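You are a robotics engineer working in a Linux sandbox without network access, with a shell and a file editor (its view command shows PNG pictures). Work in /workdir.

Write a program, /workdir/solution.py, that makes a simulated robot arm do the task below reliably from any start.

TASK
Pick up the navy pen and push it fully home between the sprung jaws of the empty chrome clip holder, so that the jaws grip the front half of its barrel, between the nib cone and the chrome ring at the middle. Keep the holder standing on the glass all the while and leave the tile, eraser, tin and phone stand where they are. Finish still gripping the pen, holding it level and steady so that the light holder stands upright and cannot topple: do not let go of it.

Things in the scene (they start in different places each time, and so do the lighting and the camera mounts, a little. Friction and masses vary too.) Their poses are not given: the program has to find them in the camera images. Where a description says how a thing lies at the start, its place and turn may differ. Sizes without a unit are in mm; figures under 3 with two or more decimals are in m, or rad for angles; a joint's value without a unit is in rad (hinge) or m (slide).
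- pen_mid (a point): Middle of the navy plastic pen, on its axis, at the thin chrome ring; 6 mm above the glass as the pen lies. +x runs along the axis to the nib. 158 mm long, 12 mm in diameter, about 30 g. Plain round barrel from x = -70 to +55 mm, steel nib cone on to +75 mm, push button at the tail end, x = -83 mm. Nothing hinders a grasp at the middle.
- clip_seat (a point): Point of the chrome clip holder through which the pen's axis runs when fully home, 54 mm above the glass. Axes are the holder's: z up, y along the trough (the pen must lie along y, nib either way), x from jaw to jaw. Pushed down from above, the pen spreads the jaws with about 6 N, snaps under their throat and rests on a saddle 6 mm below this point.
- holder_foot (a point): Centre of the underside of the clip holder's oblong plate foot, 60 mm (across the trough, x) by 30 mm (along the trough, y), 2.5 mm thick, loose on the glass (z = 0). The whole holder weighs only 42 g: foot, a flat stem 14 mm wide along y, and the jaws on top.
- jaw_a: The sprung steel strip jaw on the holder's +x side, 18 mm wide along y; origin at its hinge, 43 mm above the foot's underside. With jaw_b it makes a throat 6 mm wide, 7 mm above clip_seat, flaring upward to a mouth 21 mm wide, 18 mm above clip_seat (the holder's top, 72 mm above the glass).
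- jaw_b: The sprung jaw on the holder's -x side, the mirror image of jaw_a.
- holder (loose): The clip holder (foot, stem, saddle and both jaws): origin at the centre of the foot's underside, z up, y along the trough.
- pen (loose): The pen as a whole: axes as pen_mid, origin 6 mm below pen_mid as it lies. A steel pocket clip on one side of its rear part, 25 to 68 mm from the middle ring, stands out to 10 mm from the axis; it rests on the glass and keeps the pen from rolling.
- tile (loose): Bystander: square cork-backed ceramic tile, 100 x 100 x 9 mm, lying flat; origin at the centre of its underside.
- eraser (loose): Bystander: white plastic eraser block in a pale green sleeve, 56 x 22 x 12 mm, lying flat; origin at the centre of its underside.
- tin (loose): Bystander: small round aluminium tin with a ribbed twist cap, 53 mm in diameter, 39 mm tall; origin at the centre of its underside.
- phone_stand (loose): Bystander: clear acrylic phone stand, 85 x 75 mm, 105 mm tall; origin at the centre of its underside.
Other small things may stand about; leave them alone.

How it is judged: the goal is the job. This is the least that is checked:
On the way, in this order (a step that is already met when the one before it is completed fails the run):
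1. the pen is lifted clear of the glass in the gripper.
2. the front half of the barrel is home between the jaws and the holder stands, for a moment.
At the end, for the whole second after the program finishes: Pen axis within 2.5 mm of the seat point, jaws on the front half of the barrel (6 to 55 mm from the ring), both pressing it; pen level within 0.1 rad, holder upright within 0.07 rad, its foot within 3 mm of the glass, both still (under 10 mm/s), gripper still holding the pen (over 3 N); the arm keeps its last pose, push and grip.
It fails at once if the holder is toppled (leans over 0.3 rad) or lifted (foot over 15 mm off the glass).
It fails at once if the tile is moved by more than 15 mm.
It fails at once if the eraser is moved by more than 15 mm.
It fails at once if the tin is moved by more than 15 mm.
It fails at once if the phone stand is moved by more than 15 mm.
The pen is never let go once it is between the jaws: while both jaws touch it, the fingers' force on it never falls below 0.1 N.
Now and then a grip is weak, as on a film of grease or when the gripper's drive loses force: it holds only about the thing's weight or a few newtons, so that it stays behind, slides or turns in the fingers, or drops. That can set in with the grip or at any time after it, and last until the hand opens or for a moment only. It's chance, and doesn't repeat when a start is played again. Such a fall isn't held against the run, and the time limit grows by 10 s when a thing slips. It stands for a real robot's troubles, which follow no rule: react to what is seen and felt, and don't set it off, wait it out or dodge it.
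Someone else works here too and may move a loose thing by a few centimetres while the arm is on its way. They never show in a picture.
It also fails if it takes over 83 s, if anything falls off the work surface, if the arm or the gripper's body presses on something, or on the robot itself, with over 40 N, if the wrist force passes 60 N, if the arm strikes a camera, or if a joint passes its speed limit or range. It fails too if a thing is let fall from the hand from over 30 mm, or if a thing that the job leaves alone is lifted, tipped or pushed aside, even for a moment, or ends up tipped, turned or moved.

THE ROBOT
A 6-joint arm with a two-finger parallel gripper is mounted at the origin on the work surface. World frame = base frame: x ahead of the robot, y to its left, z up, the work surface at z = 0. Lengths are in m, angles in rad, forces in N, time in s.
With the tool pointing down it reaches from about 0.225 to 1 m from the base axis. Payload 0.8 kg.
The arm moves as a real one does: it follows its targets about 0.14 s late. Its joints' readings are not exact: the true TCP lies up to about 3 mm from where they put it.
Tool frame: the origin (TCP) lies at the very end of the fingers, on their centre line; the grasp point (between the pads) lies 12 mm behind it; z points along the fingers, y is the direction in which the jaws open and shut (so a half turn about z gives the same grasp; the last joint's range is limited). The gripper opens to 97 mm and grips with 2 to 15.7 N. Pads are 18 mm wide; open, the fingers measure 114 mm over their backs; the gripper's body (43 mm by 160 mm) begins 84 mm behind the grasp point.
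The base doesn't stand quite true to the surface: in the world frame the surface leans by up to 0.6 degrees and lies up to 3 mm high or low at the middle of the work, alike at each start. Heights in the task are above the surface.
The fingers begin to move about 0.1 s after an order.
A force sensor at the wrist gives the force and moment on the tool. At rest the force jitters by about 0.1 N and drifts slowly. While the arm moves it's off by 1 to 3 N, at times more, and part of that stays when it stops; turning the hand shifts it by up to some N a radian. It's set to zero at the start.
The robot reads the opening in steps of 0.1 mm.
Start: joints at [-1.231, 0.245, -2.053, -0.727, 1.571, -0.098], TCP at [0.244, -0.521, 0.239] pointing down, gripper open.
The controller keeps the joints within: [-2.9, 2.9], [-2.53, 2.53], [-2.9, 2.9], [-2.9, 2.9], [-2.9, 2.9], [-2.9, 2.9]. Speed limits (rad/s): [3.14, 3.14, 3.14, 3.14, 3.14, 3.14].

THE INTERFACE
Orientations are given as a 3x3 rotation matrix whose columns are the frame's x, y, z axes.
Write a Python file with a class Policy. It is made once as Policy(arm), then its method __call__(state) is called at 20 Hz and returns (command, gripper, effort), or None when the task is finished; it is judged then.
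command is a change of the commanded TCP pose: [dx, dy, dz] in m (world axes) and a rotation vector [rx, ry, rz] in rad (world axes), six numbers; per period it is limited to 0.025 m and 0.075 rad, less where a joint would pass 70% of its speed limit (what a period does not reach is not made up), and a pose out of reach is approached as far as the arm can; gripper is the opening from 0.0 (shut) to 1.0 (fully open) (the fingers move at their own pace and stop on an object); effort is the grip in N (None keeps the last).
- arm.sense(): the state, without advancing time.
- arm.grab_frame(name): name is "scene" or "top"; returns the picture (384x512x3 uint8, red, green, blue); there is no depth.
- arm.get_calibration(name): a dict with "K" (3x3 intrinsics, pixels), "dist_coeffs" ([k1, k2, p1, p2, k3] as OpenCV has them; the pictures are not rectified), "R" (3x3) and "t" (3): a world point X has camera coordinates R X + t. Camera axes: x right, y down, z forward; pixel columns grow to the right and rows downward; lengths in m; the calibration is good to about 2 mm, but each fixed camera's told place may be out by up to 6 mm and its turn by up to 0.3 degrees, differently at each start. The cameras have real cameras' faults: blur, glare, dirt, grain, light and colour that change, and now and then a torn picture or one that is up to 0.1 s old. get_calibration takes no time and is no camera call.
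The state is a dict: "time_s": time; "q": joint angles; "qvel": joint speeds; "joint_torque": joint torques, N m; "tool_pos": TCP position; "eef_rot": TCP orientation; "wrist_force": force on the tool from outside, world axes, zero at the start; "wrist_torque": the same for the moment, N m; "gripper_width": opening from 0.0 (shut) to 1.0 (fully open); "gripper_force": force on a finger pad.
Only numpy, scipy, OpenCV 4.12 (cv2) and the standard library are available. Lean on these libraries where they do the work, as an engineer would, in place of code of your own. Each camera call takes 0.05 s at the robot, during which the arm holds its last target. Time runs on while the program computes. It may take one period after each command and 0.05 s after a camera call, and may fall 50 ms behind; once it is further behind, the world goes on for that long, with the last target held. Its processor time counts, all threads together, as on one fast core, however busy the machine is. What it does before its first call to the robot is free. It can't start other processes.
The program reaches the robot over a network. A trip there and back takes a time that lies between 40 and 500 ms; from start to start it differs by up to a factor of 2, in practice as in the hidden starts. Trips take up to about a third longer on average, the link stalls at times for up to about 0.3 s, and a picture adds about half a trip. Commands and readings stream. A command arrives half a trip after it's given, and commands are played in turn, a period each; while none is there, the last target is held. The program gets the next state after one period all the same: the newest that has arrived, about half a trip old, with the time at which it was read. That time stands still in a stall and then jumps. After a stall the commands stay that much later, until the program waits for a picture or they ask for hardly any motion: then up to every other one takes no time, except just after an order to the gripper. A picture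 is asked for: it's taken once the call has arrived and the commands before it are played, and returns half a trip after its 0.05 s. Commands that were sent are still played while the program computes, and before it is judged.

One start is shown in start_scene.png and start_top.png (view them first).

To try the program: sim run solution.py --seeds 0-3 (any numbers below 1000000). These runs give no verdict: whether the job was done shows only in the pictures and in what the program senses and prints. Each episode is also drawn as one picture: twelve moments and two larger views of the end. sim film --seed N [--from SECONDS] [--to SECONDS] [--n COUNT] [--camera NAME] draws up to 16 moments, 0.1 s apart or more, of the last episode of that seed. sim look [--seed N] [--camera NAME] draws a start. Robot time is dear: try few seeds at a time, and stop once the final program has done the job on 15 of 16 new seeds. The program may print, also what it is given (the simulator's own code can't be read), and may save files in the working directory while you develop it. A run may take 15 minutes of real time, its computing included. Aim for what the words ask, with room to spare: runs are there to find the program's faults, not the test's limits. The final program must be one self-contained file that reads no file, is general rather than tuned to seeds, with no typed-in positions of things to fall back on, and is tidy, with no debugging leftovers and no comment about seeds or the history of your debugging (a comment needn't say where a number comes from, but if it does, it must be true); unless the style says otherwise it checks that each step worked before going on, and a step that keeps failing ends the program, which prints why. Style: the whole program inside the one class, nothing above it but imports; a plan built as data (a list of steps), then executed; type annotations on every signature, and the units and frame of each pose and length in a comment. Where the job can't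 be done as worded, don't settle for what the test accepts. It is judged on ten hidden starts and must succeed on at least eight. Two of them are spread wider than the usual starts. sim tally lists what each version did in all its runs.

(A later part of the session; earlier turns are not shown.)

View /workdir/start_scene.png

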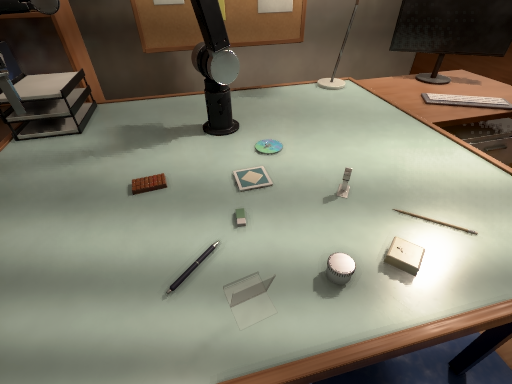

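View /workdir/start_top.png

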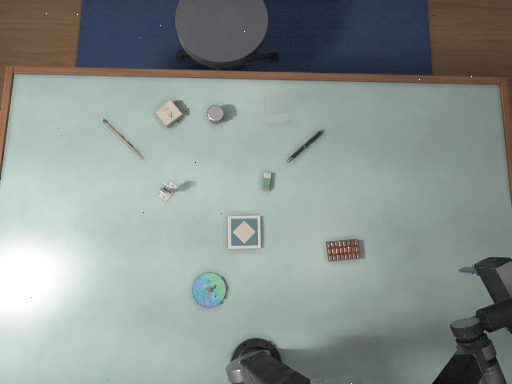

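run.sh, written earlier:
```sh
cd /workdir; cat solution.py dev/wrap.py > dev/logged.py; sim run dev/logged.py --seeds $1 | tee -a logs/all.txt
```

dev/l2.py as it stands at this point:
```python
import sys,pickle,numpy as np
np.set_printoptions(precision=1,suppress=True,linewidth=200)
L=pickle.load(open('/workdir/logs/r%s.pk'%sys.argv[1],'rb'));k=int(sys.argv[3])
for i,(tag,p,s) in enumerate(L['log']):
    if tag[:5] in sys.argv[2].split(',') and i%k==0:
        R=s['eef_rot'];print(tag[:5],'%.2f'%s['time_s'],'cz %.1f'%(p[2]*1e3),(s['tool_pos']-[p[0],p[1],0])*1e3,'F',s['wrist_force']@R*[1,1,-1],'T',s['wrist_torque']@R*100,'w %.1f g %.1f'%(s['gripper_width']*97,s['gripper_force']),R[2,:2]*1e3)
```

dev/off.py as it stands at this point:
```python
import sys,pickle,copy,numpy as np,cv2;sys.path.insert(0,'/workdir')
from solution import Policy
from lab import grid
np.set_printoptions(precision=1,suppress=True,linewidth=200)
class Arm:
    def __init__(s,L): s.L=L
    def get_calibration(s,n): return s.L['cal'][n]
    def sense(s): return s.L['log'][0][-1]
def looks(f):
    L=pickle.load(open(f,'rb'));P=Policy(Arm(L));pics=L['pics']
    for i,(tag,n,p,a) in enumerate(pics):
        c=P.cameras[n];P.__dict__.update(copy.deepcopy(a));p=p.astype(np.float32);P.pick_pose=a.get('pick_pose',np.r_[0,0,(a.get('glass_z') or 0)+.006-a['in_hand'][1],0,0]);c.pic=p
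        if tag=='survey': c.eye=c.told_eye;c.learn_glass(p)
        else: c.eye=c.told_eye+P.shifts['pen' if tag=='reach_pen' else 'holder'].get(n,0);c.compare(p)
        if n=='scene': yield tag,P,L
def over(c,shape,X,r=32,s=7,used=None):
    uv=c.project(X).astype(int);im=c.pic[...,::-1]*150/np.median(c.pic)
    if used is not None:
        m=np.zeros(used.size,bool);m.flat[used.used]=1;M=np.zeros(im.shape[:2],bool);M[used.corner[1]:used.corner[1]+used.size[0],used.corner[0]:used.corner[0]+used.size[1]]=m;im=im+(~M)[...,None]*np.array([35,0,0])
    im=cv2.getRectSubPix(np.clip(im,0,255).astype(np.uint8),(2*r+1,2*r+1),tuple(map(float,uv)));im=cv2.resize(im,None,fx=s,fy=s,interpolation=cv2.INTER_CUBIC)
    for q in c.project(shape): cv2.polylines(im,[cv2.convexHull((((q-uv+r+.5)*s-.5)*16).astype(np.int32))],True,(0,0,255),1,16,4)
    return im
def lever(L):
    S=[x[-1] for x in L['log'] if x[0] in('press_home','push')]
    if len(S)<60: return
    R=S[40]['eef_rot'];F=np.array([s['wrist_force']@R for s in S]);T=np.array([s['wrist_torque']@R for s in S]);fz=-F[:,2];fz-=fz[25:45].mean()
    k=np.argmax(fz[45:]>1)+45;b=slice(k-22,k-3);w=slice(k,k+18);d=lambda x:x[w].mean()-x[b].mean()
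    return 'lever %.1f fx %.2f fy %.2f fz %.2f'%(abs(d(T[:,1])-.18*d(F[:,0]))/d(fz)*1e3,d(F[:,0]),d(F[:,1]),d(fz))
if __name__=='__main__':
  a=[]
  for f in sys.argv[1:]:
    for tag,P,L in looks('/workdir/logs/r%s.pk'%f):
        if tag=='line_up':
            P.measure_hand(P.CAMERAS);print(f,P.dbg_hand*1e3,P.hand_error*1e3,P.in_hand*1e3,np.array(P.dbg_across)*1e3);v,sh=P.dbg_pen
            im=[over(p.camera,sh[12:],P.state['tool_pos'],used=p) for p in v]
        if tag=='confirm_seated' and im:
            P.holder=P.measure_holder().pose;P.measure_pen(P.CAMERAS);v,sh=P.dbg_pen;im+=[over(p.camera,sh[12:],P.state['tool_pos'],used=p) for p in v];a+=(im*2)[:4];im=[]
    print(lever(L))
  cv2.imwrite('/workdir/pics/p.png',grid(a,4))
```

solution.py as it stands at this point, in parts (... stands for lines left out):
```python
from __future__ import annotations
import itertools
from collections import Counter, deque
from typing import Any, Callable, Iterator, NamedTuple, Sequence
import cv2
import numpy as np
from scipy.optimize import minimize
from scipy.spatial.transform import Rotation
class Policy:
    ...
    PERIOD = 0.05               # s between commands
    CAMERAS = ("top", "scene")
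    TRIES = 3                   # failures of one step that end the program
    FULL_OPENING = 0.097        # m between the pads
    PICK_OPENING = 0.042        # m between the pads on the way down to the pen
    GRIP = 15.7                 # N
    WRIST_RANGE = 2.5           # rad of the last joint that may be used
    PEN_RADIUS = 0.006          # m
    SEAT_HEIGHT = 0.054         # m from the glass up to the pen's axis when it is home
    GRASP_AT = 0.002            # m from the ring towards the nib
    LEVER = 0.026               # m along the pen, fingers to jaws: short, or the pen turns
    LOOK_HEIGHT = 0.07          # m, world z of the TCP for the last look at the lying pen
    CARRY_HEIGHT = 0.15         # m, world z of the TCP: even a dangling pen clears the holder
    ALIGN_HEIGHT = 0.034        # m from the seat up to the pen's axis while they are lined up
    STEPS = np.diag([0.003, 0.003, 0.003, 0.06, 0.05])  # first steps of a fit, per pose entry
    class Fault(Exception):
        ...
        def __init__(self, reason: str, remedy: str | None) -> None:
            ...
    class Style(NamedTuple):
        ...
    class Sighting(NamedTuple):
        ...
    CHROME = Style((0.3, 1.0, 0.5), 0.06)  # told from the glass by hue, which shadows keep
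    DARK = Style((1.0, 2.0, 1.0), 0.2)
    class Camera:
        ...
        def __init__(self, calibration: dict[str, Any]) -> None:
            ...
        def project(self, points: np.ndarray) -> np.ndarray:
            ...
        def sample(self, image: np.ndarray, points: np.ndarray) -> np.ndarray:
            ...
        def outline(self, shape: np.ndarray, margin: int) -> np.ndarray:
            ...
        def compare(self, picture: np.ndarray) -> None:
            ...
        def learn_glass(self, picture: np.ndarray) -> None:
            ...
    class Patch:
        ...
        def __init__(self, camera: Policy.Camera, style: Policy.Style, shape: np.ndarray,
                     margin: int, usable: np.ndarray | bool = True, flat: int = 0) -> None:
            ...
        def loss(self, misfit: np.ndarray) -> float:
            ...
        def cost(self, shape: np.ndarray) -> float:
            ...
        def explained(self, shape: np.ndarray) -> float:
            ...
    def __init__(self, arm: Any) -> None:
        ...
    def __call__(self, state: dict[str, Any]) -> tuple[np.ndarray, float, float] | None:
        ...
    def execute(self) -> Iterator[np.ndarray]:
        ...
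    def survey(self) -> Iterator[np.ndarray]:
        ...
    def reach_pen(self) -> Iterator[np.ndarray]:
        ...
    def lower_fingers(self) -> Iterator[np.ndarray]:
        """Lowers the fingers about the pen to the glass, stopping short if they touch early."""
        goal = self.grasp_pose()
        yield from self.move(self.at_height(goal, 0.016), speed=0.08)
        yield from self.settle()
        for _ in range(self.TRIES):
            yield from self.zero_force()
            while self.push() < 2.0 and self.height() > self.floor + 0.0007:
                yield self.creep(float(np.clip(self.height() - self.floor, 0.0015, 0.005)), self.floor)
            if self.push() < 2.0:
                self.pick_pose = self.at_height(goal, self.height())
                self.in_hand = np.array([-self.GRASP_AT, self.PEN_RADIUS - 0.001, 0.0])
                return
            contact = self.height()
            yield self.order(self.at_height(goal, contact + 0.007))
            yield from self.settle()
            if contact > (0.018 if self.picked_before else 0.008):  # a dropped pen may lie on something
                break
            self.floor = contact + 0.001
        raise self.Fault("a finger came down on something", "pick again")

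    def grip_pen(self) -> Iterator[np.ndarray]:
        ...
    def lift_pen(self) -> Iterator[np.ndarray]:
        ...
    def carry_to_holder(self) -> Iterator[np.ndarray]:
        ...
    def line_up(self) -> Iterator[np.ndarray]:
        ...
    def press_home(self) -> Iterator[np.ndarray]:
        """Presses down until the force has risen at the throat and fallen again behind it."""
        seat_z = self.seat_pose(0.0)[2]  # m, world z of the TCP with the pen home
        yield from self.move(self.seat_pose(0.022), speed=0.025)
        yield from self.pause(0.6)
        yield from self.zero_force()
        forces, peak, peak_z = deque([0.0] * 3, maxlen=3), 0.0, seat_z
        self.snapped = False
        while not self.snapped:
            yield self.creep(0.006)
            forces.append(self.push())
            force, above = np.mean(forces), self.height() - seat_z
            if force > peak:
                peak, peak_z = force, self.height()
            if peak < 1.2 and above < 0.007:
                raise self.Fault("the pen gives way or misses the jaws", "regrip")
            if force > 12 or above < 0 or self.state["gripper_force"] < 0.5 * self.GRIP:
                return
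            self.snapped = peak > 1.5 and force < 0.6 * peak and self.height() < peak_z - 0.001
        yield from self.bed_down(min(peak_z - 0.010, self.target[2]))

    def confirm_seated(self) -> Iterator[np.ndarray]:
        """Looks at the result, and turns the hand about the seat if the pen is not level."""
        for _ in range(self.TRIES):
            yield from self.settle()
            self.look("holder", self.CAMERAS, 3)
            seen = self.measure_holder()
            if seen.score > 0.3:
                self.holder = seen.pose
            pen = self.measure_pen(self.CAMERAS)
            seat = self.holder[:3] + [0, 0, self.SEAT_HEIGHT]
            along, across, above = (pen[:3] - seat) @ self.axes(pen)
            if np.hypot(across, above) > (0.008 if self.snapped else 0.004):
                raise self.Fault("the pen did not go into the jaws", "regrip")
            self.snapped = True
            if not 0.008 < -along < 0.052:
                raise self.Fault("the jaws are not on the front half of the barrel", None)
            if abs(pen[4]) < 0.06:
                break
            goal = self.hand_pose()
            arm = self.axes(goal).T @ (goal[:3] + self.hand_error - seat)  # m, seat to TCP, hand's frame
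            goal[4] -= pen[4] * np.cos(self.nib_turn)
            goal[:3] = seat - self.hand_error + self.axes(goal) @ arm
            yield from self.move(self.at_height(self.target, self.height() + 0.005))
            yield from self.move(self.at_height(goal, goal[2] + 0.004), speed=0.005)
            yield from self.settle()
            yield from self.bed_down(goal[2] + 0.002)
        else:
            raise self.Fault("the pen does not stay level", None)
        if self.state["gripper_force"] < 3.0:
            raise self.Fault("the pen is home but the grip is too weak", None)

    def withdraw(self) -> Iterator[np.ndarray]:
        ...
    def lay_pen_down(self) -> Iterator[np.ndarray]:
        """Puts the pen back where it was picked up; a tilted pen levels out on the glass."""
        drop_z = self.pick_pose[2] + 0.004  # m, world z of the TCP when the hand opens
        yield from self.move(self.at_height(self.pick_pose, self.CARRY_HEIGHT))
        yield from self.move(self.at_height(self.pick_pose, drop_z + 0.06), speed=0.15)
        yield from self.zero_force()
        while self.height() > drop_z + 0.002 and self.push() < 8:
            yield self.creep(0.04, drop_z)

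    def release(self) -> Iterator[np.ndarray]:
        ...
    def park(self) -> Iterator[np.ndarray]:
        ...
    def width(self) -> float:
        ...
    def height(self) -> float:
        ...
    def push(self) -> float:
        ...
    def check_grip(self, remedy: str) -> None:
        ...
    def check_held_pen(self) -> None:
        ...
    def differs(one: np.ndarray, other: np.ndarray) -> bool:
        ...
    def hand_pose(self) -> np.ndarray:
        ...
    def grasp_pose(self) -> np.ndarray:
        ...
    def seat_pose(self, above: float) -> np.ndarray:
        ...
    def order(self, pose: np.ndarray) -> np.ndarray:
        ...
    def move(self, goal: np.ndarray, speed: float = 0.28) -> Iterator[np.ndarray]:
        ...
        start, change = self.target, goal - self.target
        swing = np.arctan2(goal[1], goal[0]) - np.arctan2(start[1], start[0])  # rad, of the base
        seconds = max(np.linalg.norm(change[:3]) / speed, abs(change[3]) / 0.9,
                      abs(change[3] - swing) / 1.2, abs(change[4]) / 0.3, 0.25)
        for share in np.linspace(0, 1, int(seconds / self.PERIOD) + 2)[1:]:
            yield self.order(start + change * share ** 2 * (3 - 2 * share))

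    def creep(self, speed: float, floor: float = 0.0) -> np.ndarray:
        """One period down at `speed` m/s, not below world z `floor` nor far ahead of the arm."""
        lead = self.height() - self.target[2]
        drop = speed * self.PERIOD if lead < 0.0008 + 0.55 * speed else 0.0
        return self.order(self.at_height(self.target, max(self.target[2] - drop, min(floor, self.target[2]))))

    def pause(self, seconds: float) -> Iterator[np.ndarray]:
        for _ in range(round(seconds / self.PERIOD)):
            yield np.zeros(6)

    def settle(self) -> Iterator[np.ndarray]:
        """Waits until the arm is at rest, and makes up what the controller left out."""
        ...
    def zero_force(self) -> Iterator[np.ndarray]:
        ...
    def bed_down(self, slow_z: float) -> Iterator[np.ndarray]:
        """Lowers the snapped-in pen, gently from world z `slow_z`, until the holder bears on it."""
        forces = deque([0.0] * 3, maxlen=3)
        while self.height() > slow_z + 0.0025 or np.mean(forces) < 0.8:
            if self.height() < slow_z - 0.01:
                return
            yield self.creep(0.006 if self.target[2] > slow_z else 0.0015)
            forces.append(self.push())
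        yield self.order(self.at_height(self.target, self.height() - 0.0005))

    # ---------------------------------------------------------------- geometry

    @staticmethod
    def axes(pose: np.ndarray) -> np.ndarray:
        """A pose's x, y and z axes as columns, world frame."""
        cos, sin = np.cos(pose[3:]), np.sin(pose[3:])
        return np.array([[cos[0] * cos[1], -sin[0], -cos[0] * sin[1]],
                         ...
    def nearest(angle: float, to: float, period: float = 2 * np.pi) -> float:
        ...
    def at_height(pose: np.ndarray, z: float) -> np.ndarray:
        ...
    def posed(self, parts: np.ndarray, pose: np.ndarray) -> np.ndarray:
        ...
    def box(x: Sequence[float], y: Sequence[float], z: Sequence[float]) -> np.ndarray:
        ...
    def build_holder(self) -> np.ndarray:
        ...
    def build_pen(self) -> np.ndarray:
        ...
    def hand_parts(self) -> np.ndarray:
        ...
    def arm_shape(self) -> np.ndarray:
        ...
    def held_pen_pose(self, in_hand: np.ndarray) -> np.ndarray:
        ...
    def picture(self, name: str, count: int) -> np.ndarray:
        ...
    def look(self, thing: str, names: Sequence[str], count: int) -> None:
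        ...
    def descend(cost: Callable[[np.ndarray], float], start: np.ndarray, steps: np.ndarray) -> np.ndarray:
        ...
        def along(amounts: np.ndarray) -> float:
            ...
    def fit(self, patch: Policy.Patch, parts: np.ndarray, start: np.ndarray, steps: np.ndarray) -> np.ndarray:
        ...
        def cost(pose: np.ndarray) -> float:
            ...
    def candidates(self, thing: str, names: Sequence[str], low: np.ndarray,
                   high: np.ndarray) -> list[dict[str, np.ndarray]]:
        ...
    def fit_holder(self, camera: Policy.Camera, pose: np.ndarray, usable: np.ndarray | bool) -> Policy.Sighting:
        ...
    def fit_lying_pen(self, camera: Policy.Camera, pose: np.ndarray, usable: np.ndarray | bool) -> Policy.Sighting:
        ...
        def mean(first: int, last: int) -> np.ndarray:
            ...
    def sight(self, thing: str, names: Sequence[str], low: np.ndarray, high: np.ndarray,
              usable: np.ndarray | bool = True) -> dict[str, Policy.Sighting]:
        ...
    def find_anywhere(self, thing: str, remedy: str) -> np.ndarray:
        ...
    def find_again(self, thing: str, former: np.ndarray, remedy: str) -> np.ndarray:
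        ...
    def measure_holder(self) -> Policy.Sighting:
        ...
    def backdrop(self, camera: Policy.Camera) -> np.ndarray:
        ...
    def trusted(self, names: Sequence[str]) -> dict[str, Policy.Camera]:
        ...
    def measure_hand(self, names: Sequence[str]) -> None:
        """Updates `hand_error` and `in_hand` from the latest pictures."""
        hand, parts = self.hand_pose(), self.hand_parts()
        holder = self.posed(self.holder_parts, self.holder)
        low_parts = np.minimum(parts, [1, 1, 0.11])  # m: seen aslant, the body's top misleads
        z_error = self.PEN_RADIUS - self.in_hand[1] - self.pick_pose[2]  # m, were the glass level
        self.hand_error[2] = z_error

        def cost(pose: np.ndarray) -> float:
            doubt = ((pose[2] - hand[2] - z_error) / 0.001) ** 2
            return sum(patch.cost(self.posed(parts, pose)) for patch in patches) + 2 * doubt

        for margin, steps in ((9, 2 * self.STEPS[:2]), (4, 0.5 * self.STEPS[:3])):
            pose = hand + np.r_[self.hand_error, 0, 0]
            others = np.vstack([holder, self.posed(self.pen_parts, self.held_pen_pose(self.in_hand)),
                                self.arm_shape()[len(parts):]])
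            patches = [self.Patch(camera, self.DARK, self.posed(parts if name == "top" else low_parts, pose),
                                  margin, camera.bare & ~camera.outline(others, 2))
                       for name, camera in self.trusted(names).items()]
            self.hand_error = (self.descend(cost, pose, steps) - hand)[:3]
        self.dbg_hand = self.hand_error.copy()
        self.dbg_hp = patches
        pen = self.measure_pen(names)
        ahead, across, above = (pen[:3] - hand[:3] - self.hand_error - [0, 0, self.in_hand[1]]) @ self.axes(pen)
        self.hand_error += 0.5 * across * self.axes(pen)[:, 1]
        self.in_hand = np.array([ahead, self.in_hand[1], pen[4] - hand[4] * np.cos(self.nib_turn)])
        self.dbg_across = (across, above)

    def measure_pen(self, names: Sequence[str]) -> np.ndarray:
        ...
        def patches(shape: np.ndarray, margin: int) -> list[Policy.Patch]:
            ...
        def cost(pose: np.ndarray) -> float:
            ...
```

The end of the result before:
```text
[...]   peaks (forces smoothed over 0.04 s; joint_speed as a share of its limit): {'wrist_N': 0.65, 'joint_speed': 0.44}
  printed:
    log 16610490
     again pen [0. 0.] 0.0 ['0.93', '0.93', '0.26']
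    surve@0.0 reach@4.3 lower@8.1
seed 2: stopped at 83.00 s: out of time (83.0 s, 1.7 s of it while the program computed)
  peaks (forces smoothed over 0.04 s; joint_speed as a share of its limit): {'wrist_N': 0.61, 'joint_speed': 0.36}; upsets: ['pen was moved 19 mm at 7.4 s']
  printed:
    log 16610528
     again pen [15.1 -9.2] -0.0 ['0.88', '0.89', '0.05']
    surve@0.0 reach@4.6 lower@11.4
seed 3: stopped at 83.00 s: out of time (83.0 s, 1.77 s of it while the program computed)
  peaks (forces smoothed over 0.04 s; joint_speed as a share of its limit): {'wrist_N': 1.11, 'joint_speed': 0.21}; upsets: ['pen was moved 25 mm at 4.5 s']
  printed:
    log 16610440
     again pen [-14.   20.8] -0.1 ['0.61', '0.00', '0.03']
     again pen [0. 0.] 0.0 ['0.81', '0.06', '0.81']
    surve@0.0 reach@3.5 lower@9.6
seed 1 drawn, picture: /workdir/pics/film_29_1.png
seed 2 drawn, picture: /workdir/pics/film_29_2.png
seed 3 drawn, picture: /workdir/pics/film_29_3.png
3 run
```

```bash
cd /workdir; python3 dev/l2.py 16610490 lower 5 | head -40;python3 dev/l2.py 16610490 lower 100 | tail -4; python3 dev/l2.py 16610528 lower 100 | head -5
```

```text
lower 8.14 cz 63.6 [ 0.1 -0.4 70.5] F [0.1 0.4 0.5] T [ 0.2 -0.7 -1. ] w 42.1 g 0.0 [2.1 0.4]
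lower 8.38 cz 37.3 [ 0.1 -0.4 70.3] F [0.2 0.5 0.4] T [ 0.3 -0.6  0.4] w 42.1 g 0.0 [2.1 0.7]
lower 8.66 cz 16.8 [ 0.6 -0.6 61.3] F [ 0.2  1.2 -0.2] T [-0.7  2.   0.7] w 42.1 g 0.0 [ 2.1 -1.5]
lower 8.84 cz 16.0 [ 0.  -0.4 41.6] F [ 1.  -0.4  0.5] T [-0.5 -1.2  0.3] w 42.1 g 0.0 [2.1 0.7]
lower 9.12 cz 16.0 [-0.7 -0.1 17.7] F [0.3 0.7 0.2] T [-0.2  0.2  0.6] w 42.1 g 0.0 [2. 3.]
lower 9.38 cz 16.0 [-0.3 -0.3 16.6] F [0.2 0.7 0.3] T [0.3 0.9 1.9] w 42.1 g 0.0 [2.1 0.8]
lower 9.62 cz 15.5 [-0.3 -0.3 16.6] F [-0.   0.5  0.3] T [-1.   0.1  1.3] w 42.1 g 0.0 [2.1 0.7]
lower 9.88 cz 14.2 [-0.3 -0.3 16.6] F [0.1 0.5 0.3] T [-0.2  0.5  0.2] w 42.1 g 0.0 [2.1 0.7]
lower 10.14 cz 13.0 [-0.2 -0.3 16.2] F [0.3 0.  0.6] T [0.7 1.9 0.5] w 42.1 g 0.0 [2.1 0.4]
lower 10.39 cz 11.7 [-0.4 -0.2 14.6] F [0.2 0.3 0.2] T [-0.6  1.2  0.5] w 42.1 g 0.0 [2.1 1.2]
lower 10.66 cz 10.5 [-0.5 -0.2 13.4] F [0.  0.3 0.2] T [-0.3  0.1  1.3] w 42.1 g 0.0 [2.1 1.3]
lower 10.88 cz 9.2 [-0.5 -0.2 12.3] F [0.  0.  0.2] T [ 0.   0.1 -1. ] w 42.1 g 0.0 [2.1 1.3]
lower 11.16 cz 8.0 [-0.6 -0.1 10.9] F [-0.   0.1 -0.2] T [-0.  -0.4 -1.5] w 42.1 g 0.0 [2.1 1.5]
lower 11.41 cz 6.7 [ 0.2 -0.5 10.1] F [ 0.1  0.1 -0.3] T [0.1 0.  0.2] w 42.1 g 0.0 [ 2.1 -0. ]
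lower 11.64 cz 5.5 [ 0.2 -0.5  9. ] F [0.4 0.1 0.1] T [ 1.   0.4 -0.1] w 42.1 g 0.0 [2.1 0. ]
lower 11.90 cz 4.2 [ 0.2 -0.5  7.7] F [0.2 0.4 0.2] T [ 1.5 -1.6 -1.3] w 42.1 g 0.0 [ 2.1 -0. ]
lower 12.07 cz 3.0 [ 0.2 -0.5  6.8] F [ 0.2  0.1 -0.2] T [-0.1 -0.6 -0.9] w 42.1 g 0.0 [ 2.1 -0. ]
lower 12.41 cz 1.7 [ 0.2 -0.5  5.1] F [0.5 0.4 0.5] T [1.5 1.2 0.9] w 42.1 g 0.0 [ 2.1 -0. ]
lower 12.64 cz 0.9 [ 0.2 -0.5  4. ] F [0.1 0.6 0.7] T [-0.7  0.8  1.3] w 42.1 g 0.0 [ 2.1 -0. ]
lower 12.88 cz 0.4 [ 0.2 -0.5  2.8] F [-0.   0.5  0.3] T [-1.   1.6  0.8] w 42.1 g 0.0 [ 2.1 -0. ]
lower 13.12 cz 0.0 [ 0.2 -0.5  1.7] F [-0.   0.4  0.4] T [-0.3  1.6  0.2] w 42.1 g 0.0 [2.1 0. ]
lower 13.35 cz 0.0 [ 0.2 -0.5  1.3] F [0.1 0.3 0.4] T [-0.5 -1.3  0.6] w 42.1 g 0.0 [ 2.1 -0. ]
lower 13.65 cz 0.0 [ 0.2 -0.5  0.8] F [0.  0.2 0.3] T [1.7 1.  1.1] w 42.1 g 0.0 [2.1 0. ]
lower 13.88 cz 0.0 [ 0.2 -0.5  0.8] F [0.1 0.3 0.3] T [-0.4  0.6  0. ] w 42.1 g 0.0 [ 2.1 -0. ]
lower 14.14 cz 0.0 [ 0.2 -0.5  0.8] F [0.1 0.5 0.3] T [-0.6 -0.6 -0.1] w 42.1 g 0.0 [ 2.1 -0. ]
lower 14.39 cz 0.0 [ 0.2 -0.5  0.8] F [0.  0.3 0.2] T [1.1 1.6 0.8] w 42.1 g 0.0 [ 2.1 -0. ]
lower 14.65 cz 0.0 [ 0.2 -0.5  0.8] F [0.2 0.3 0.3] T [0.6 0.6 1.2] w 42.1 g 0.0 [ 2.1 -0. ]
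lower 14.90 cz 0.0 [ 0.2 -0.5  0.8] F [-0.   0.4  0.2] T [-1.2 -0.9  0.4] w 42.1 g 0.0 [ 2.1 -0. ]
lower 15.15 cz 0.0 [ 0.2 -0.5  0.8] F [0.1 0.4 0.2] T [ 0.1 -1.   1.5] w 42.1 g 0.0 [ 2.1 -0. ]
lower 15.40 cz 0.0 [ 0.2 -0.5  0.8] F [-0.   0.3  0.2] T [-0.7 -1.   2.3] w 42.1 g 0.0 [ 2.1 -0. ]
lower 15.63 cz 0.0 [ 0.2 -0.5  0.8] F [0.1 0.3 0.1] T [-0.9  0.3 -0.1] w 42.1 g 0.0 [ 2.1 -0. ]
lower 15.82 cz 0.0 [ 0.2 -0.5  0.8] F [-0.   0.4  0.2] T [ 0.3 -0.9  1.1] w 42.1 g 0.0 [ 2.1 -0. ]
lower 16.13 cz 0.0 [ 0.2 -0.5  0.8] F [0.1 0.5 0.2] T [-0.4  0.3 -0.8] w 42.1 g 0.0 [ 2.1 -0. ]
lower 16.40 cz 0.0 [ 0.2 -0.5  0.8] F [0.2 0.3 0.2] T [-0.5  0.4  0.7] w 42.1 g 0.0 [ 2.1 -0. ]
lower 16.65 cz 0.0 [ 0.2 -0.5  0.8] F [0.1 0.4 0.2] T [-1.4  0.6 -0. ] w 42.1 g 0.0 [ 2.1 -0. ]
lower 16.87 cz 0.0 [ 0.2 -0.5  0.8] F [0.2 0.3 0.3] T [-0.3  0.   1.2] w 42.1 g 0.0 [ 2.1 -0. ]
lower 17.13 cz 0.0 [ 0.2 -0.5  0.8] F [0.2 0.5 0.3] T [0.1 0.5 2.1] w 42.1 g 0.0 [ 2.1 -0. ]
lower 17.40 cz 0.0 [ 0.2 -0.5  0.8] F [0.2 0.5 0.3] T [0.4 1.3 1.4] w 42.1 g 0.0 [ 2.1 -0. ]
lower 17.62 cz 0.0 [ 0.2 -0.5  0.8] F [0.1 0.5 0.2] T [-0.1  0.6  0.7] w 42.1 g 0.0 [ 2.1 -0. ]
lower 17.89 cz 0.0 [ 0.2 -0.5  0.8] F [0.2 0.5 0.3] T [ 0.2 -0.4  0.4] w 42.1 g 0.0 [ 2.1 -0. ]
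lower 59.91 cz 0.0 [ 0.2 -0.5  0.8] F [0.3 0.3 0.4] T [-0.9  0.7 -0.3] w 42.1 g 0.0 [ 2.1 -0. ]
lower 64.89 cz 0.0 [ 0.2 -0.5  0.8] F [0.3 0.3 0.4] T [0.1 0.6 1. ] w 42.1 g 0.0 [ 2.1 -0. ]
lower 69.90 cz 0.0 [ 0.2 -0.5  0.8] F [0.4 0.4 0.4] T [ 0.3 -0.7  0.6] w 42.1 g 0.0 [ 2.1 -0. ]
lower 74.87 cz 0.0 [ 0.2 -0.5  0.8] F [0.4 0.3 0.4] T [-0.4 -0.1 -0.6] w 42.1 g 0.0 [ 2.1 -0. ]
lower 12.06 cz 16.0 [-14.3   9.   60.3] F [ 0.1 -0.5  0. ] T [ 2.  -0.  -0.6] w 42.1 g 0.0 [1.3 0.1]
lower 17.07 cz 0.0 [ 0.1 -0.5  1.2] F [ 0.1 -0.2 -0.2] T [ 0.5 -0.5  1.5] w 42.1 g 0.0 [1.9 0.1]
lower 22.01 cz 0.0 [ 0.7 -0.3  1. ] F [ 0.2 -0.3  0.3] T [-2.3 -2.   0.9] w 42.1 g 0.0 [ 2.9 -0.1]
lower 27.06 cz 0.0 [ 0.7 -0.3  1. ] F [ 0.1 -0.2  0.3] T [-0.7  0.7  1.6] w 42.1 g 0.0 [ 2.9 -0.1]
lower 32.04 cz 0.0 [ 0.7 -0.3  1. ] F [ 0.  -0.2  0.3] T [ 1.1  0.5 -0.5] w 42.1 g 0.0 [ 2.9 -0.1]
Traceback (most recent call last):
  File "/workdir/dev/l2.py", line 6, in <module>
    R=s['eef_rot'];print(tag[:5],'%.2f'%s['time_s'],'cz %.1f'%(p[2]*1e3),(s['tool_pos']-[p[0],p[1],0])*1e3,'F',s['wrist_force']@R*[1,1,-1],'T',s['wrist_torque']@R*100,'w %.1f g %.1f'%(s['gripper_width']*97,s['gripper_force']),R[2,:2]*1e3)
                   ~~~~~^^^^^^^^^^^^^^^^^^^^^^^^^^^^^^^^^^^^^^^^^^^^^^^^^^^^^^^^^^^^^^^^^^^^^^^^^^^^^^^^^^^^^^^^^^^^^^^^^^^^^^^^^^^^^^^^^^^^^^^^^^^^^^^^^^^^^^^^^^^^^^^^^^^^^^^^^^^^^^^^^^^^^^^^^^^^^^^^^^^^^^^^^^^^^^^^^^^^^^^^^^^^^^^^^^^^^^
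BrokenPipeError: [Errno 32] Broken pipe
```

```bash
cd /workdir; cat > dev/ed.py <<'E'
s=open('/workdir/solution.py').read()
def between(a,b,new):
    global s
    i=s.index(a);j=s.index(b,i);s=s[:i]+new+s[j:]
def rep(a,b):
    global s
    assert a in s,a
    s=s.replace(a,b)
def save(): open('/workdir/solution.py','w').write(s)
E
cd dev; python3 - <<'E'
from ed import *
between("    def creep(","    def pause(",'''    def creep(self, floor: float, speed: float, linger: float = 0.0) -> Iterator[np.ndarray]:
        """Goes down to world z `floor` at `speed` m/s, never far ahead of the arm, then lingers."""
        for _ in range(int((2 * (self.target[2] - floor) / speed + 1) / self.PERIOD)):
            if self.target[2] <= floor:
                break
            lagging = self.height() - self.target[2] > 0.0015 + 0.55 * speed
            z = self.target[2] if lagging else max(self.target[2] - speed * self.PERIOD, floor)
            yield self.order(self.at_height(self.target, z))
        yield from self.pause(linger)

    def until_pushed(self, force: float, *motions: Iterator[np.ndarray]) -> Iterator[np.ndarray]:
        """Plays the motions until the hand is pushed up with `force` N; returns whether it was."""
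        forces = deque([0.0] * 2, maxlen=2)
        for command in itertools.chain(*motions):
            yield command
            forces.append(self.push())
            if np.mean(forces) > force:
                return True
        return False

''')
between("            while self.push() < 2.0 and","            contact = self.height()",'''            if not (yield from self.until_pushed(2.0, self.creep(self.floor + 0.002, 0.005),
                                                 self.creep(self.floor, 0.003, linger=0.6))):
                self.pick_pose = self.at_height(goal, self.height())
                self.in_hand = np.array([-self.GRASP_AT, self.PEN_RADIUS - 0.001, 0.0])
                return
''')
rep("self.floor = contact + 0.001","self.floor = contact")
between("        while not self.snapped:","            forces.append(self.push())",'''        for command in self.creep(seat_z - 0.003, 0.006, linger=0.4):
            yield command
''')
between("            if force > 12 or above < 0","    def confirm_seated",'''            if force > 12 or self.state["gripper_force"] < 0.5 * self.GRIP:
                return
            if peak > 1.5 and force < 0.6 * peak and self.height() < peak_z - 0.001:
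                self.snapped = True
                yield from self.bed_down(peak_z - 0.010)
                return

''')
rep('''        while self.height() > drop_z + 0.002 and self.push() < 8:
            yield self.creep(0.04, drop_z)
''','''        yield from self.until_pushed(8.0, self.creep(drop_z, 0.04, linger=0.5))
''')
between("        forces = deque([0.0] * 3, maxlen=3)\n        while self.height() > slow_z","    # ---------------------------------------------------------------- geometry",'''        yield from self.creep(slow_z, 0.006, linger=0.3)
        if (yield from self.until_pushed(0.8, self.creep(slow_z - 0.008, 0.0015))):
            yield self.order(self.at_height(self.target, self.height() - 0.001))

''')
rep("        self.hand_error += 0.5 * across * self.axes(pen)[:, 1]\n","        self.hand_error += 0.5 * self.axes(pen) @ [0.0, across, above]\n")
save()
E
sh run.sh 1-3
```

```text
seed 1: ran (38.8 s, 2.22 s of it while the program computed)
  peaks (forces smoothed over 0.04 s; joint_speed as a share of its limit): {'wrist_N': 4.31, 'joint_speed': 0.44}
  printed:
    log 16694998
     again pen [0. 0.] 0.0 ['0.93', '0.06', '0.23']
     again holder [0. 0.] 0.0 ['0.83', '0.83', '0.00']
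     hand [-1.5 -0.3 -0. ] -> [-1.3 -0.1 -0.4] across,above [ 0.5 -0.7] in [-4.7  5.   1.8] pickz 0.8
     holder [-0.1  0.1] 0.8 deg, 0.86
     hand [-1.8  0.6  1.1] -> [-1.6  0.8  0.8] across,above [ 0.6 -0.6] in [-3.6  5.   1.2] pickz 0.8
     holder [ 0.4 -0.2] -0.0 deg, 0.88
     seated [-30.8  -0.2  -0.7] pitch 0.034
    done: the pen is home and held
    surve@0.0 reach@4.2 lower@7.9 grip_@13.6 lift_@14.9 carry@15.9 line_@22.1 press@26.8 confi@33.7
     peak 3.5 N at 11.0; end 3.4 N at -0.3; Fxy [-1.1 -0.3] grip 15.632281601428986 holder [566.5 333.5] 37
seed 2: ran (55.55 s, 2.66 s of it while the program computed)
  peaks (forces smoothed over 0.04 s; joint_speed as a share of its limit): {'wrist_N': 5.34, 'joint_speed': 0.36}; upsets: ['pen was moved 19 mm at 7.5 s']
  printed:
    log 16694913
     again pen [15.2 -9.7] 0.5 ['0.90', '0.88', '0.01']
    19.9 s, grip_pen: the grip is only 3.3 N; next: pick again
     again pen [ 3.9 -5.1] 1.0 ['0.88', '0.31', '0.88']
     again holder [0. 0.] 0.0 ['0.79', '0.79', '0.00']
     hand [ 2.9 -1.1  0.4] -> [ 2.8 -0.9  0.4] across,above [ 0.5 -0.1] in [  3.    5.  -27.3] pickz 0.8
     holder [-0.  -0.7] -0.4 deg, 0.77
     hand [ 3.1 -0.3  1.4] -> [ 3.  -0.1  0.7] across,above [ 0.5 -1.5] in [ 4.   5.  13.9] pickz 0.8
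     holder [ 0.2 -1.3] 1.1 deg, 0.67
     seated [-22.1  -0.3   0.8] pitch -0.001
    done: the pen is home and held
    surve@0.0 reach@4.7 lower@11.4 grip_@17.2 relea@19.9 reach@20.7 lower@24.5 grip_@30.4 lift_@32.0 carry@33.0 line_@38.2 press@43.2 confi@49.9
     peak 3.4 N at 12.6; end 4.2 N at 1.3; Fxy [-0.5  0.2] grip 15.686872601509094 holder [ 637.9 -159.8] 117
seed 3: ran (35.74 s, 2.02 s of it while the program computed)
  peaks (forces smoothed over 0.04 s; joint_speed as a share of its limit): {'wrist_N': 2.93, 'joint_speed': 0.47}; upsets: ['pen was moved 25 mm at 4.2 s']
  printed:
    log 16694952
     again pen [-14.1  20.8] -0.1 ['0.61', '0.00', '0.03']
     again pen [0. 0.] 0.0 ['0.81', '0.07', '0.81']
     again holder [0. 0.] 0.0 ['0.82', '0.82', '0.43']
     hand [ 3.6 -5.9  0.2] -> [ 3.2 -6.4 -0.2] across,above [-1.3 -0.7] in [ 0.9  5.  25.7] pickz 0.8
     holder [-0.1 -1. ] 0.1 deg, 0.86
     hand [ 2.1 -4.7  0.9] -> [ 1.8 -5.1  0.1] across,above [-1.  -1.5] in [-0.2  5.  33.7] pickz 0.8
     holder [-2.3 -1.4] 4.6 deg, 0.67
     seated [-29.3   0.7   0. ] pitch 0.043
    done: the pen is home and held
    surve@0.0 reach@3.1 lower@9.2 grip_@14.8 lift_@16.3 carry@17.3 line_@20.9 press@24.7 confi@31.5
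     peak 3.2 N at 11.2; end 2.7 N at -0.7; Fxy [-0.5 -0. ] grip 15.69507211446762 holder [521.7 291. ] 61
seed 1 drawn, picture: /workdir/pics/film_32_1.png
seed 2 drawn, picture: /workdir/pics/film_32_2.png
seed 3 drawn, picture: /workdir/pics/film_32_3.png
3 run
```

```bash
cd /workdir/dev; cat > ends.py <<'E'
from off import *
a=[]
for f in sys.argv[1:]:
    im=None
    for tag,P,L in looks('/workdir/logs/r%s.pk'%f):
        if tag=='confirm_seated':
            c=P.cameras['scene'];h=P.measure_holder().pose;P.holder=h;X=h[:3]+[0,0,.04];pen=P.measure_pen(P.CAMERAS)
            im=[over(c,np.zeros((0,16,3)),X,35,5),over(c,np.vstack([P.posed(P.holder_parts,h),P.posed(P.pen_parts,pen)]),X,35,5)]
            cv2.putText(im[0],f,(5,20),0,.6,(0,0,255))
    if im: a+=im
cv2.imwrite('/workdir/pics/p.png',grid(a,6))
E
python3 ends.py 16694998 16694913 16694952; sh run.sh 4-11
```

View /workdir/pics/p.png

```text
seed 4: ran (61.17 s, 2.69 s of it while the program computed)
  peaks (forces smoothed over 0.04 s; joint_speed as a share of its limit): {'wrist_N': 5.64, 'joint_speed': 0.32}
  printed:
    log 16755047
     again pen [0. 0.] 0.0 ['0.86', '0.03', '0.03']
    17.9 s, grip_pen: the grip is only 4.2 N; next: pick again
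     again pen [-0.  -5.7] -0.3 ['0.90', '0.12', '0.00']
     again holder [0. 0.] 0.0 ['0.77', '0.77', '0.46']
     hand [-5.4 -1.5  4.3] -> [-5.  -0.1  4.4] across,above [-2.8  0.4] in [-6.4  5.  33.7] pickz 0.8
     holder [ 0.3 -0.2] -0.3 deg, 0.75
     hand [-7.8 -2.4  2.6] -> [-7.7 -1.8  1.7] across,above [-1.2 -1.8] in [-6.6  5.  33.1] pickz 0.8
     holder [0.6 0.8] 0.3 deg, 0.86
     seated [-35.    0.3   3.3] pitch 0.063
     holder [-0.7 -1.1] -0.3 deg, 0.85
     seated [-32.    0.1   3.3] pitch -0.003
    done: the pen is home and held
    surve@0.0 reach@4.5 lower@9.3 grip_@15.2 relea@17.9 reach@18.6 lower@22.5 grip_@28.2 lift_@29.6 carry@30.7 line_@34.3 press@39.7 confi@46.5
     peak 3.1 N at 14.0; end 2.4 N at 4.2; Fxy [ 0.1 -0.1] grip 15.55133148234745 holder [ 649.2 -212.8] 75
seed 5: stopped at 83.00 s: out of time (83.0 s, 3.77 s of it while the program computed)
  peaks (forces smoothed over 0.04 s; joint_speed as a share of its limit): {'wrist_N': 9.08, 'joint_speed': 0.44}
  printed:
    log 16755084
     again pen [0. 0.] 0.0 ['0.97', '0.00', '0.07']
     again holder [0. 0.] 0.0 ['0.68', '0.68', '0.57']
     hand [ 1.6 -3.7  2.3] -> [ 1.5 -4.1  1.9] across,above [ 0.9 -0.7] in [ -4.    5.  -14.7] pickz 0.8
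     holder [0.3 1.3] -0.4 deg, 0.74
     hand [-0.  -3.4  2.7] -> [-0.1 -3.7  2.1] across,above [ 0.5 -1.1] in [-3.1  5.  -4.1] pickz 0.8
     holder [-39.6  -2.7] 15.3 deg, 0.59
     seated [-27.2 -39.    1.1] pitch 0.015
    36.6 s, confirm_seated: the pen did not go into the jaws; next: regrip
     again pen [ 11.2 -19.9] 0.1 ['0.95', '0.09', '0.33']
     again pen [0. 0.] 0.0 ['0.97', '0.00', '0.21']
     again holder [142.7 -39.1] -92.9 ['0.30', '0.00', '0.69']
     hand [ 0.  -2.7  1.7] -> [ 0.  -3.4  1.4] across,above [ 1.4 -0.7] in [-3.8  5.  -5.6] pickz 1.2
     holder [ 9.1 -3.8] 2.7 deg, 0.00
    70.1 s, line_up: the holder is not where it was; next: place again
     again holder [1.9 5.9] 163.2 ['0.41', '0.42', '0.00']
     hand [-1.3 -0.9  0.1] -> [-1.2 -0.9 -0.8] across,above [ 0.1 -1.8] in [  0.7   5.  -15.3] pickz 1.2
     holder [ 8.8 -4. ] 3.8 deg, 0.38
    79.8 s, line_up: the holder is not where it was; next: place again
    surve@0.0 reach@5.0 lower@8.3 grip_@14.4 lift_@15.7 carry@16.8 line_@20.4 press@25.8 confi@32.4 withd@36.8 lay_p@38.0 relea@42.1 reach@43.0 lower@49.1 grip_@54.8 lift_@56.4 carry@57.4 line_@63.0 withd@70.1 carry@70.3 line_@74.3 withd@79.8
     peak 2.6 N at 9.9; end -0.5 N at 34.8; Fxy [ 0.1 -0.8] grip 15.670612156391144 holder [696.3 105.7] 160
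seed 6: ran (36.96 s, 2.47 s of it while the program computed)
  peaks (forces smoothed over 0.04 s; joint_speed as a share of its limit): {'wrist_N': 5.03, 'joint_speed': 0.55}
  printed:
    log 16754915
     again pen [0. 0.] 0.0 ['0.85', '0.03', '0.85']
     again holder [0. 0.] 0.0 ['0.71', '0.52', '0.71']
     hand [-5.3 -4.3  0.3] -> [-4.8 -4.5 -0.5] across,above [-1.  -1.6] in [-2.9  5.  10.4] pickz 0.8
     holder [-0.1 -0.3] -0.6 deg, 0.68
     hand [-3.8 -3.7  0.7] -> [-2.8 -4.2  0.8] across,above [-2.1  0.1] in [-3.4  5.   0.1] pickz 0.8
     holder [-0.3 -0.2] -1.7 deg, 0.67
     seated [-30.6  -1.    0.7] pitch 0.009
    done: the pen is home and held
    surve@0.0 reach@4.0 lower@8.5 grip_@14.3 lift_@15.7 carry@16.7 line_@21.3 press@25.7 confi@32.0
     peak 3.2 N at 11.5; end 3.6 N at 0.8; Fxy [-1.3  0.1] grip 15.699800848960876 holder [ 588.6 -197.7] 154
seed 7: ran (40.8 s, 2.47 s of it while the program computed)
  peaks (forces smoothed over 0.04 s; joint_speed as a share of its limit): {'wrist_N': 5.22, 'joint_speed': 0.49}
  printed:
    log 16755007
     again pen [0. 0.] 0.0 ['0.89', '0.44', '0.01']
     again holder [0. 0.] 0.0 ['0.84', '0.84', '0.36']
     hand [-7.2  0.5  0.1] -> [-7.2  0.7 -0.9] across,above [ 0.3 -1.9] in [  1.8   5.  -11.3] pickz 0.8
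     holder [-0.2 -0.1] -0.5 deg, 0.83
     hand [-1.8 -2.   2.7] -> [-1.8 -2.3  2.3] across,above [-0.7 -0.9] in [  2.9   5.  -11.2] pickz 0.8
     holder [-0.6 -0.4] -0.0 deg, 0.83
     hand [-1.9 -2.   2.6] -> [-1.9 -2.5  2.3] across,above [-0.9 -0.7] in [  2.9   5.  -11.6] pickz 0.8
     holder [-1.2 -1.1] -1.1 deg, 0.80
     seated [-26.7   0.3   0.6] pitch 0.019
    done: the pen is home and held
    surve@0.0 reach@4.6 lower@8.5 grip_@14.4 lift_@15.8 carry@16.8 line_@19.8 press@29.0 confi@35.5
     peak 3.5 N at 12.0; end 4.4 N at 0.7; Fxy [-0.7 -0.8] grip 15.699715912342072 holder [434.2 183.8] 91
seed 8: ran (37.08 s, 2.39 s of it while the program computed)
  peaks (forces smoothed over 0.04 s; joint_speed as a share of its limit): {'wrist_N': 4.76, 'joint_speed': 0.33}; upsets: ['pen was moved 16 mm at 6.4 s']
  printed:
    log 16782134
     again pen [ 8.  13.7] 0.2 ['1.00', '0.00', '0.53']
     again holder [0. 0.] 0.0 ['0.61', '0.32', '0.49']
     hand [-1.1 -5.2 -0.1] -> [-2.1 -4.6 -2.3] across,above [ 2.3 -4.4] in [ 9.6  5.  -1.4] pickz 0.7
     holder [-1.2 -0.9] -2.1 deg, 0.69
     hand [ 2.4 -2.6  1.7] -> [ 2.1 -2.4  0.3] across,above [ 0.7 -2.9] in [8.9 5.  6.4] pickz 0.7
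     holder [-0.4 -0.2] -3.9 deg, 0.69
     seated [-16.6   0.1  -1.2] pitch 0.015
    done: the pen is home and held
    surve@0.0 reach@4.0 lower@9.8 grip_@15.7 lift_@17.0 carry@18.1 line_@21.6 press@25.7 confi@32.4
     peak 3.0 N at 10.6; end 3.2 N at 0.1; Fxy [-0.9 -0.4] grip 15.70070207118988 holder [ 490.8 -264.6] 142
seed 9: ran (38.99 s, 2.55 s of it while the program computed)
  peaks (forces smoothed over 0.04 s; joint_speed as a share of its limit): {'wrist_N': 3.69, 'joint_speed': 0.31}; upsets: ['pen was moved 22 mm at 5.7 s']
  printed:
    log 16786303
     again pen [-18.1 -10.3] -0.4 ['0.92', '0.28', '0.93']
     again pen [0. 0.] 0.0 ['0.94', '0.94', '0.16']
     again holder [0. 0.] 0.0 ['0.82', '0.00', '0.00']
     hand [-3.3  1.8  0.1] -> [-2.8  0.4 -0.8] across,above [ 2.8 -1.9] in [-0.3  5.   2.6] pickz 0.8
     holder [ 0.3 -0.3] -2.4 deg, 0.80
     hand [-0.2 -0.4  1.5] -> [ 0.1 -1.2  0.6] across,above [ 1.7 -1.8] in [-0.7  5.   0.3] pickz 0.8
     holder [-1.8 -1. ] -0.3 deg, 0.49
     seated [-25.1  -0.9   0.2] pitch 0.014
    done: the pen is home and held
    surve@0.0 reach@4.0 lower@11.3 grip_@17.0 lift_@18.3 carry@19.3 line_@22.8 press@27.4 confi@34.0
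     peak 3.7 N at 12.3; end 3.1 N at 0.8; Fxy [-0.4 -1.1] grip 15.694354176521301 holder [581.1 269. ] 110
seed 10: ran (38.53 s, 3.05 s of it while the program computed)
  peaks (forces smoothed over 0.04 s; joint_speed as a share of its limit): {'wrist_N': 2.79, 'joint_speed': 0.32}
  printed:
    log 16799514
     again pen [0. 0.] 0.0 ['0.86', '0.01', '0.03']
     again holder [0. 0.] 0.0 ['0.71', '0.21', '0.16']
     hand [-6.9 -0.8  0. ] -> [-7.  -1.2 -2.2] across,above [ 0.8 -4.5] in [0.9 5.  2.4] pickz 0.8
     holder [ 0.  -0.5] -1.6 deg, 0.66
     hand [-1.7  1.9  3.3] -> [-2.1  1.   0.6] across,above [ 1.9 -5.4] in [0.1 5.  4.2] pickz 0.8
     holder [-0.  -0.5] -1.7 deg, 0.66
     hand [-1.8  1.9  3.4] -> [-1.7  2.   1.5] across,above [-0.1 -3.8] in [-1.6  5.   0.9] pickz 0.8
     holder [ 0.1 -1.3] 1.6 deg, 0.63
     seated [-26.2   0.1   0.2] pitch 0.001
    done: the pen is home and held
    surve@0.0 reach@3.6 lower@8.4 grip_@14.3 lift_@15.6 carry@16.6 line_@20.3 press@27.6 confi@34.1
     peak 3.4 N at 12.4; end 2.7 N at 1.1; Fxy [-0.4 -0.3] grip 15.68857491016388 holder [ 481.8 -337.4] 70
seed 11: ran (38.18 s, 2.49 s of it while the program computed)
  peaks (forces smoothed over 0.04 s; joint_speed as a share of its limit): {'wrist_N': 4.22, 'joint_speed': 0.32}
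  printed:
    log 16810662
     again pen [0. 0.] 0.0 ['0.77', '0.08', '0.77']
     again holder [0. 0.] 0.0 ['0.83', '0.83', '0.85']
     hand [-6.9 -2.4  0.1] -> [-6.5 -2.2 -0.7] across,above [ 0.9 -1.6] in [-1.8  5.   6.5] pickz 0.8
     holder [ 0.6 -0.2] 0.2 deg, 0.84
     hand [-4.8 -2.2  1.4] -> [-4.4 -2.   0.8] across,above [ 1.  -1.1] in [-1.5  5.  -0. ] pickz 0.8
     holder [-1.8 -1. ] 0.3 deg, 0.78
     seated [-27.4   1.5   0.1] pitch 0.014
    done: the pen is home and held
    surve@0.0 reach@4.8 lower@9.4 grip_@15.1 lift_@16.6 carry@17.7 line_@20.7 press@25.8 confi@32.4
     peak 3.7 N at 12.5; end 3.5 N at 0.8; Fxy [-0.3  0.1] grip 15.6908118724823 holder [ 578.5 -197. ] 26
seed 4 drawn, picture: /workdir/pics/film_40_4.png
seed 5 drawn, picture: /workdir/pics/film_40_5.png
seed 6 drawn, picture: /workdir/pics/film_40_6.png
seed 7 drawn, picture: /workdir/pics/film_40_7.png
seed 8 drawn, picture: /workdir/pics/film_40_8.png
seed 9 drawn, picture: /workdir/pics/film_40_9.png
seed 10 drawn, picture: /workdir/pics/film_40_10.png
seed 11 drawn, picture: /workdir/pics/film_40_11.png
8 run
```

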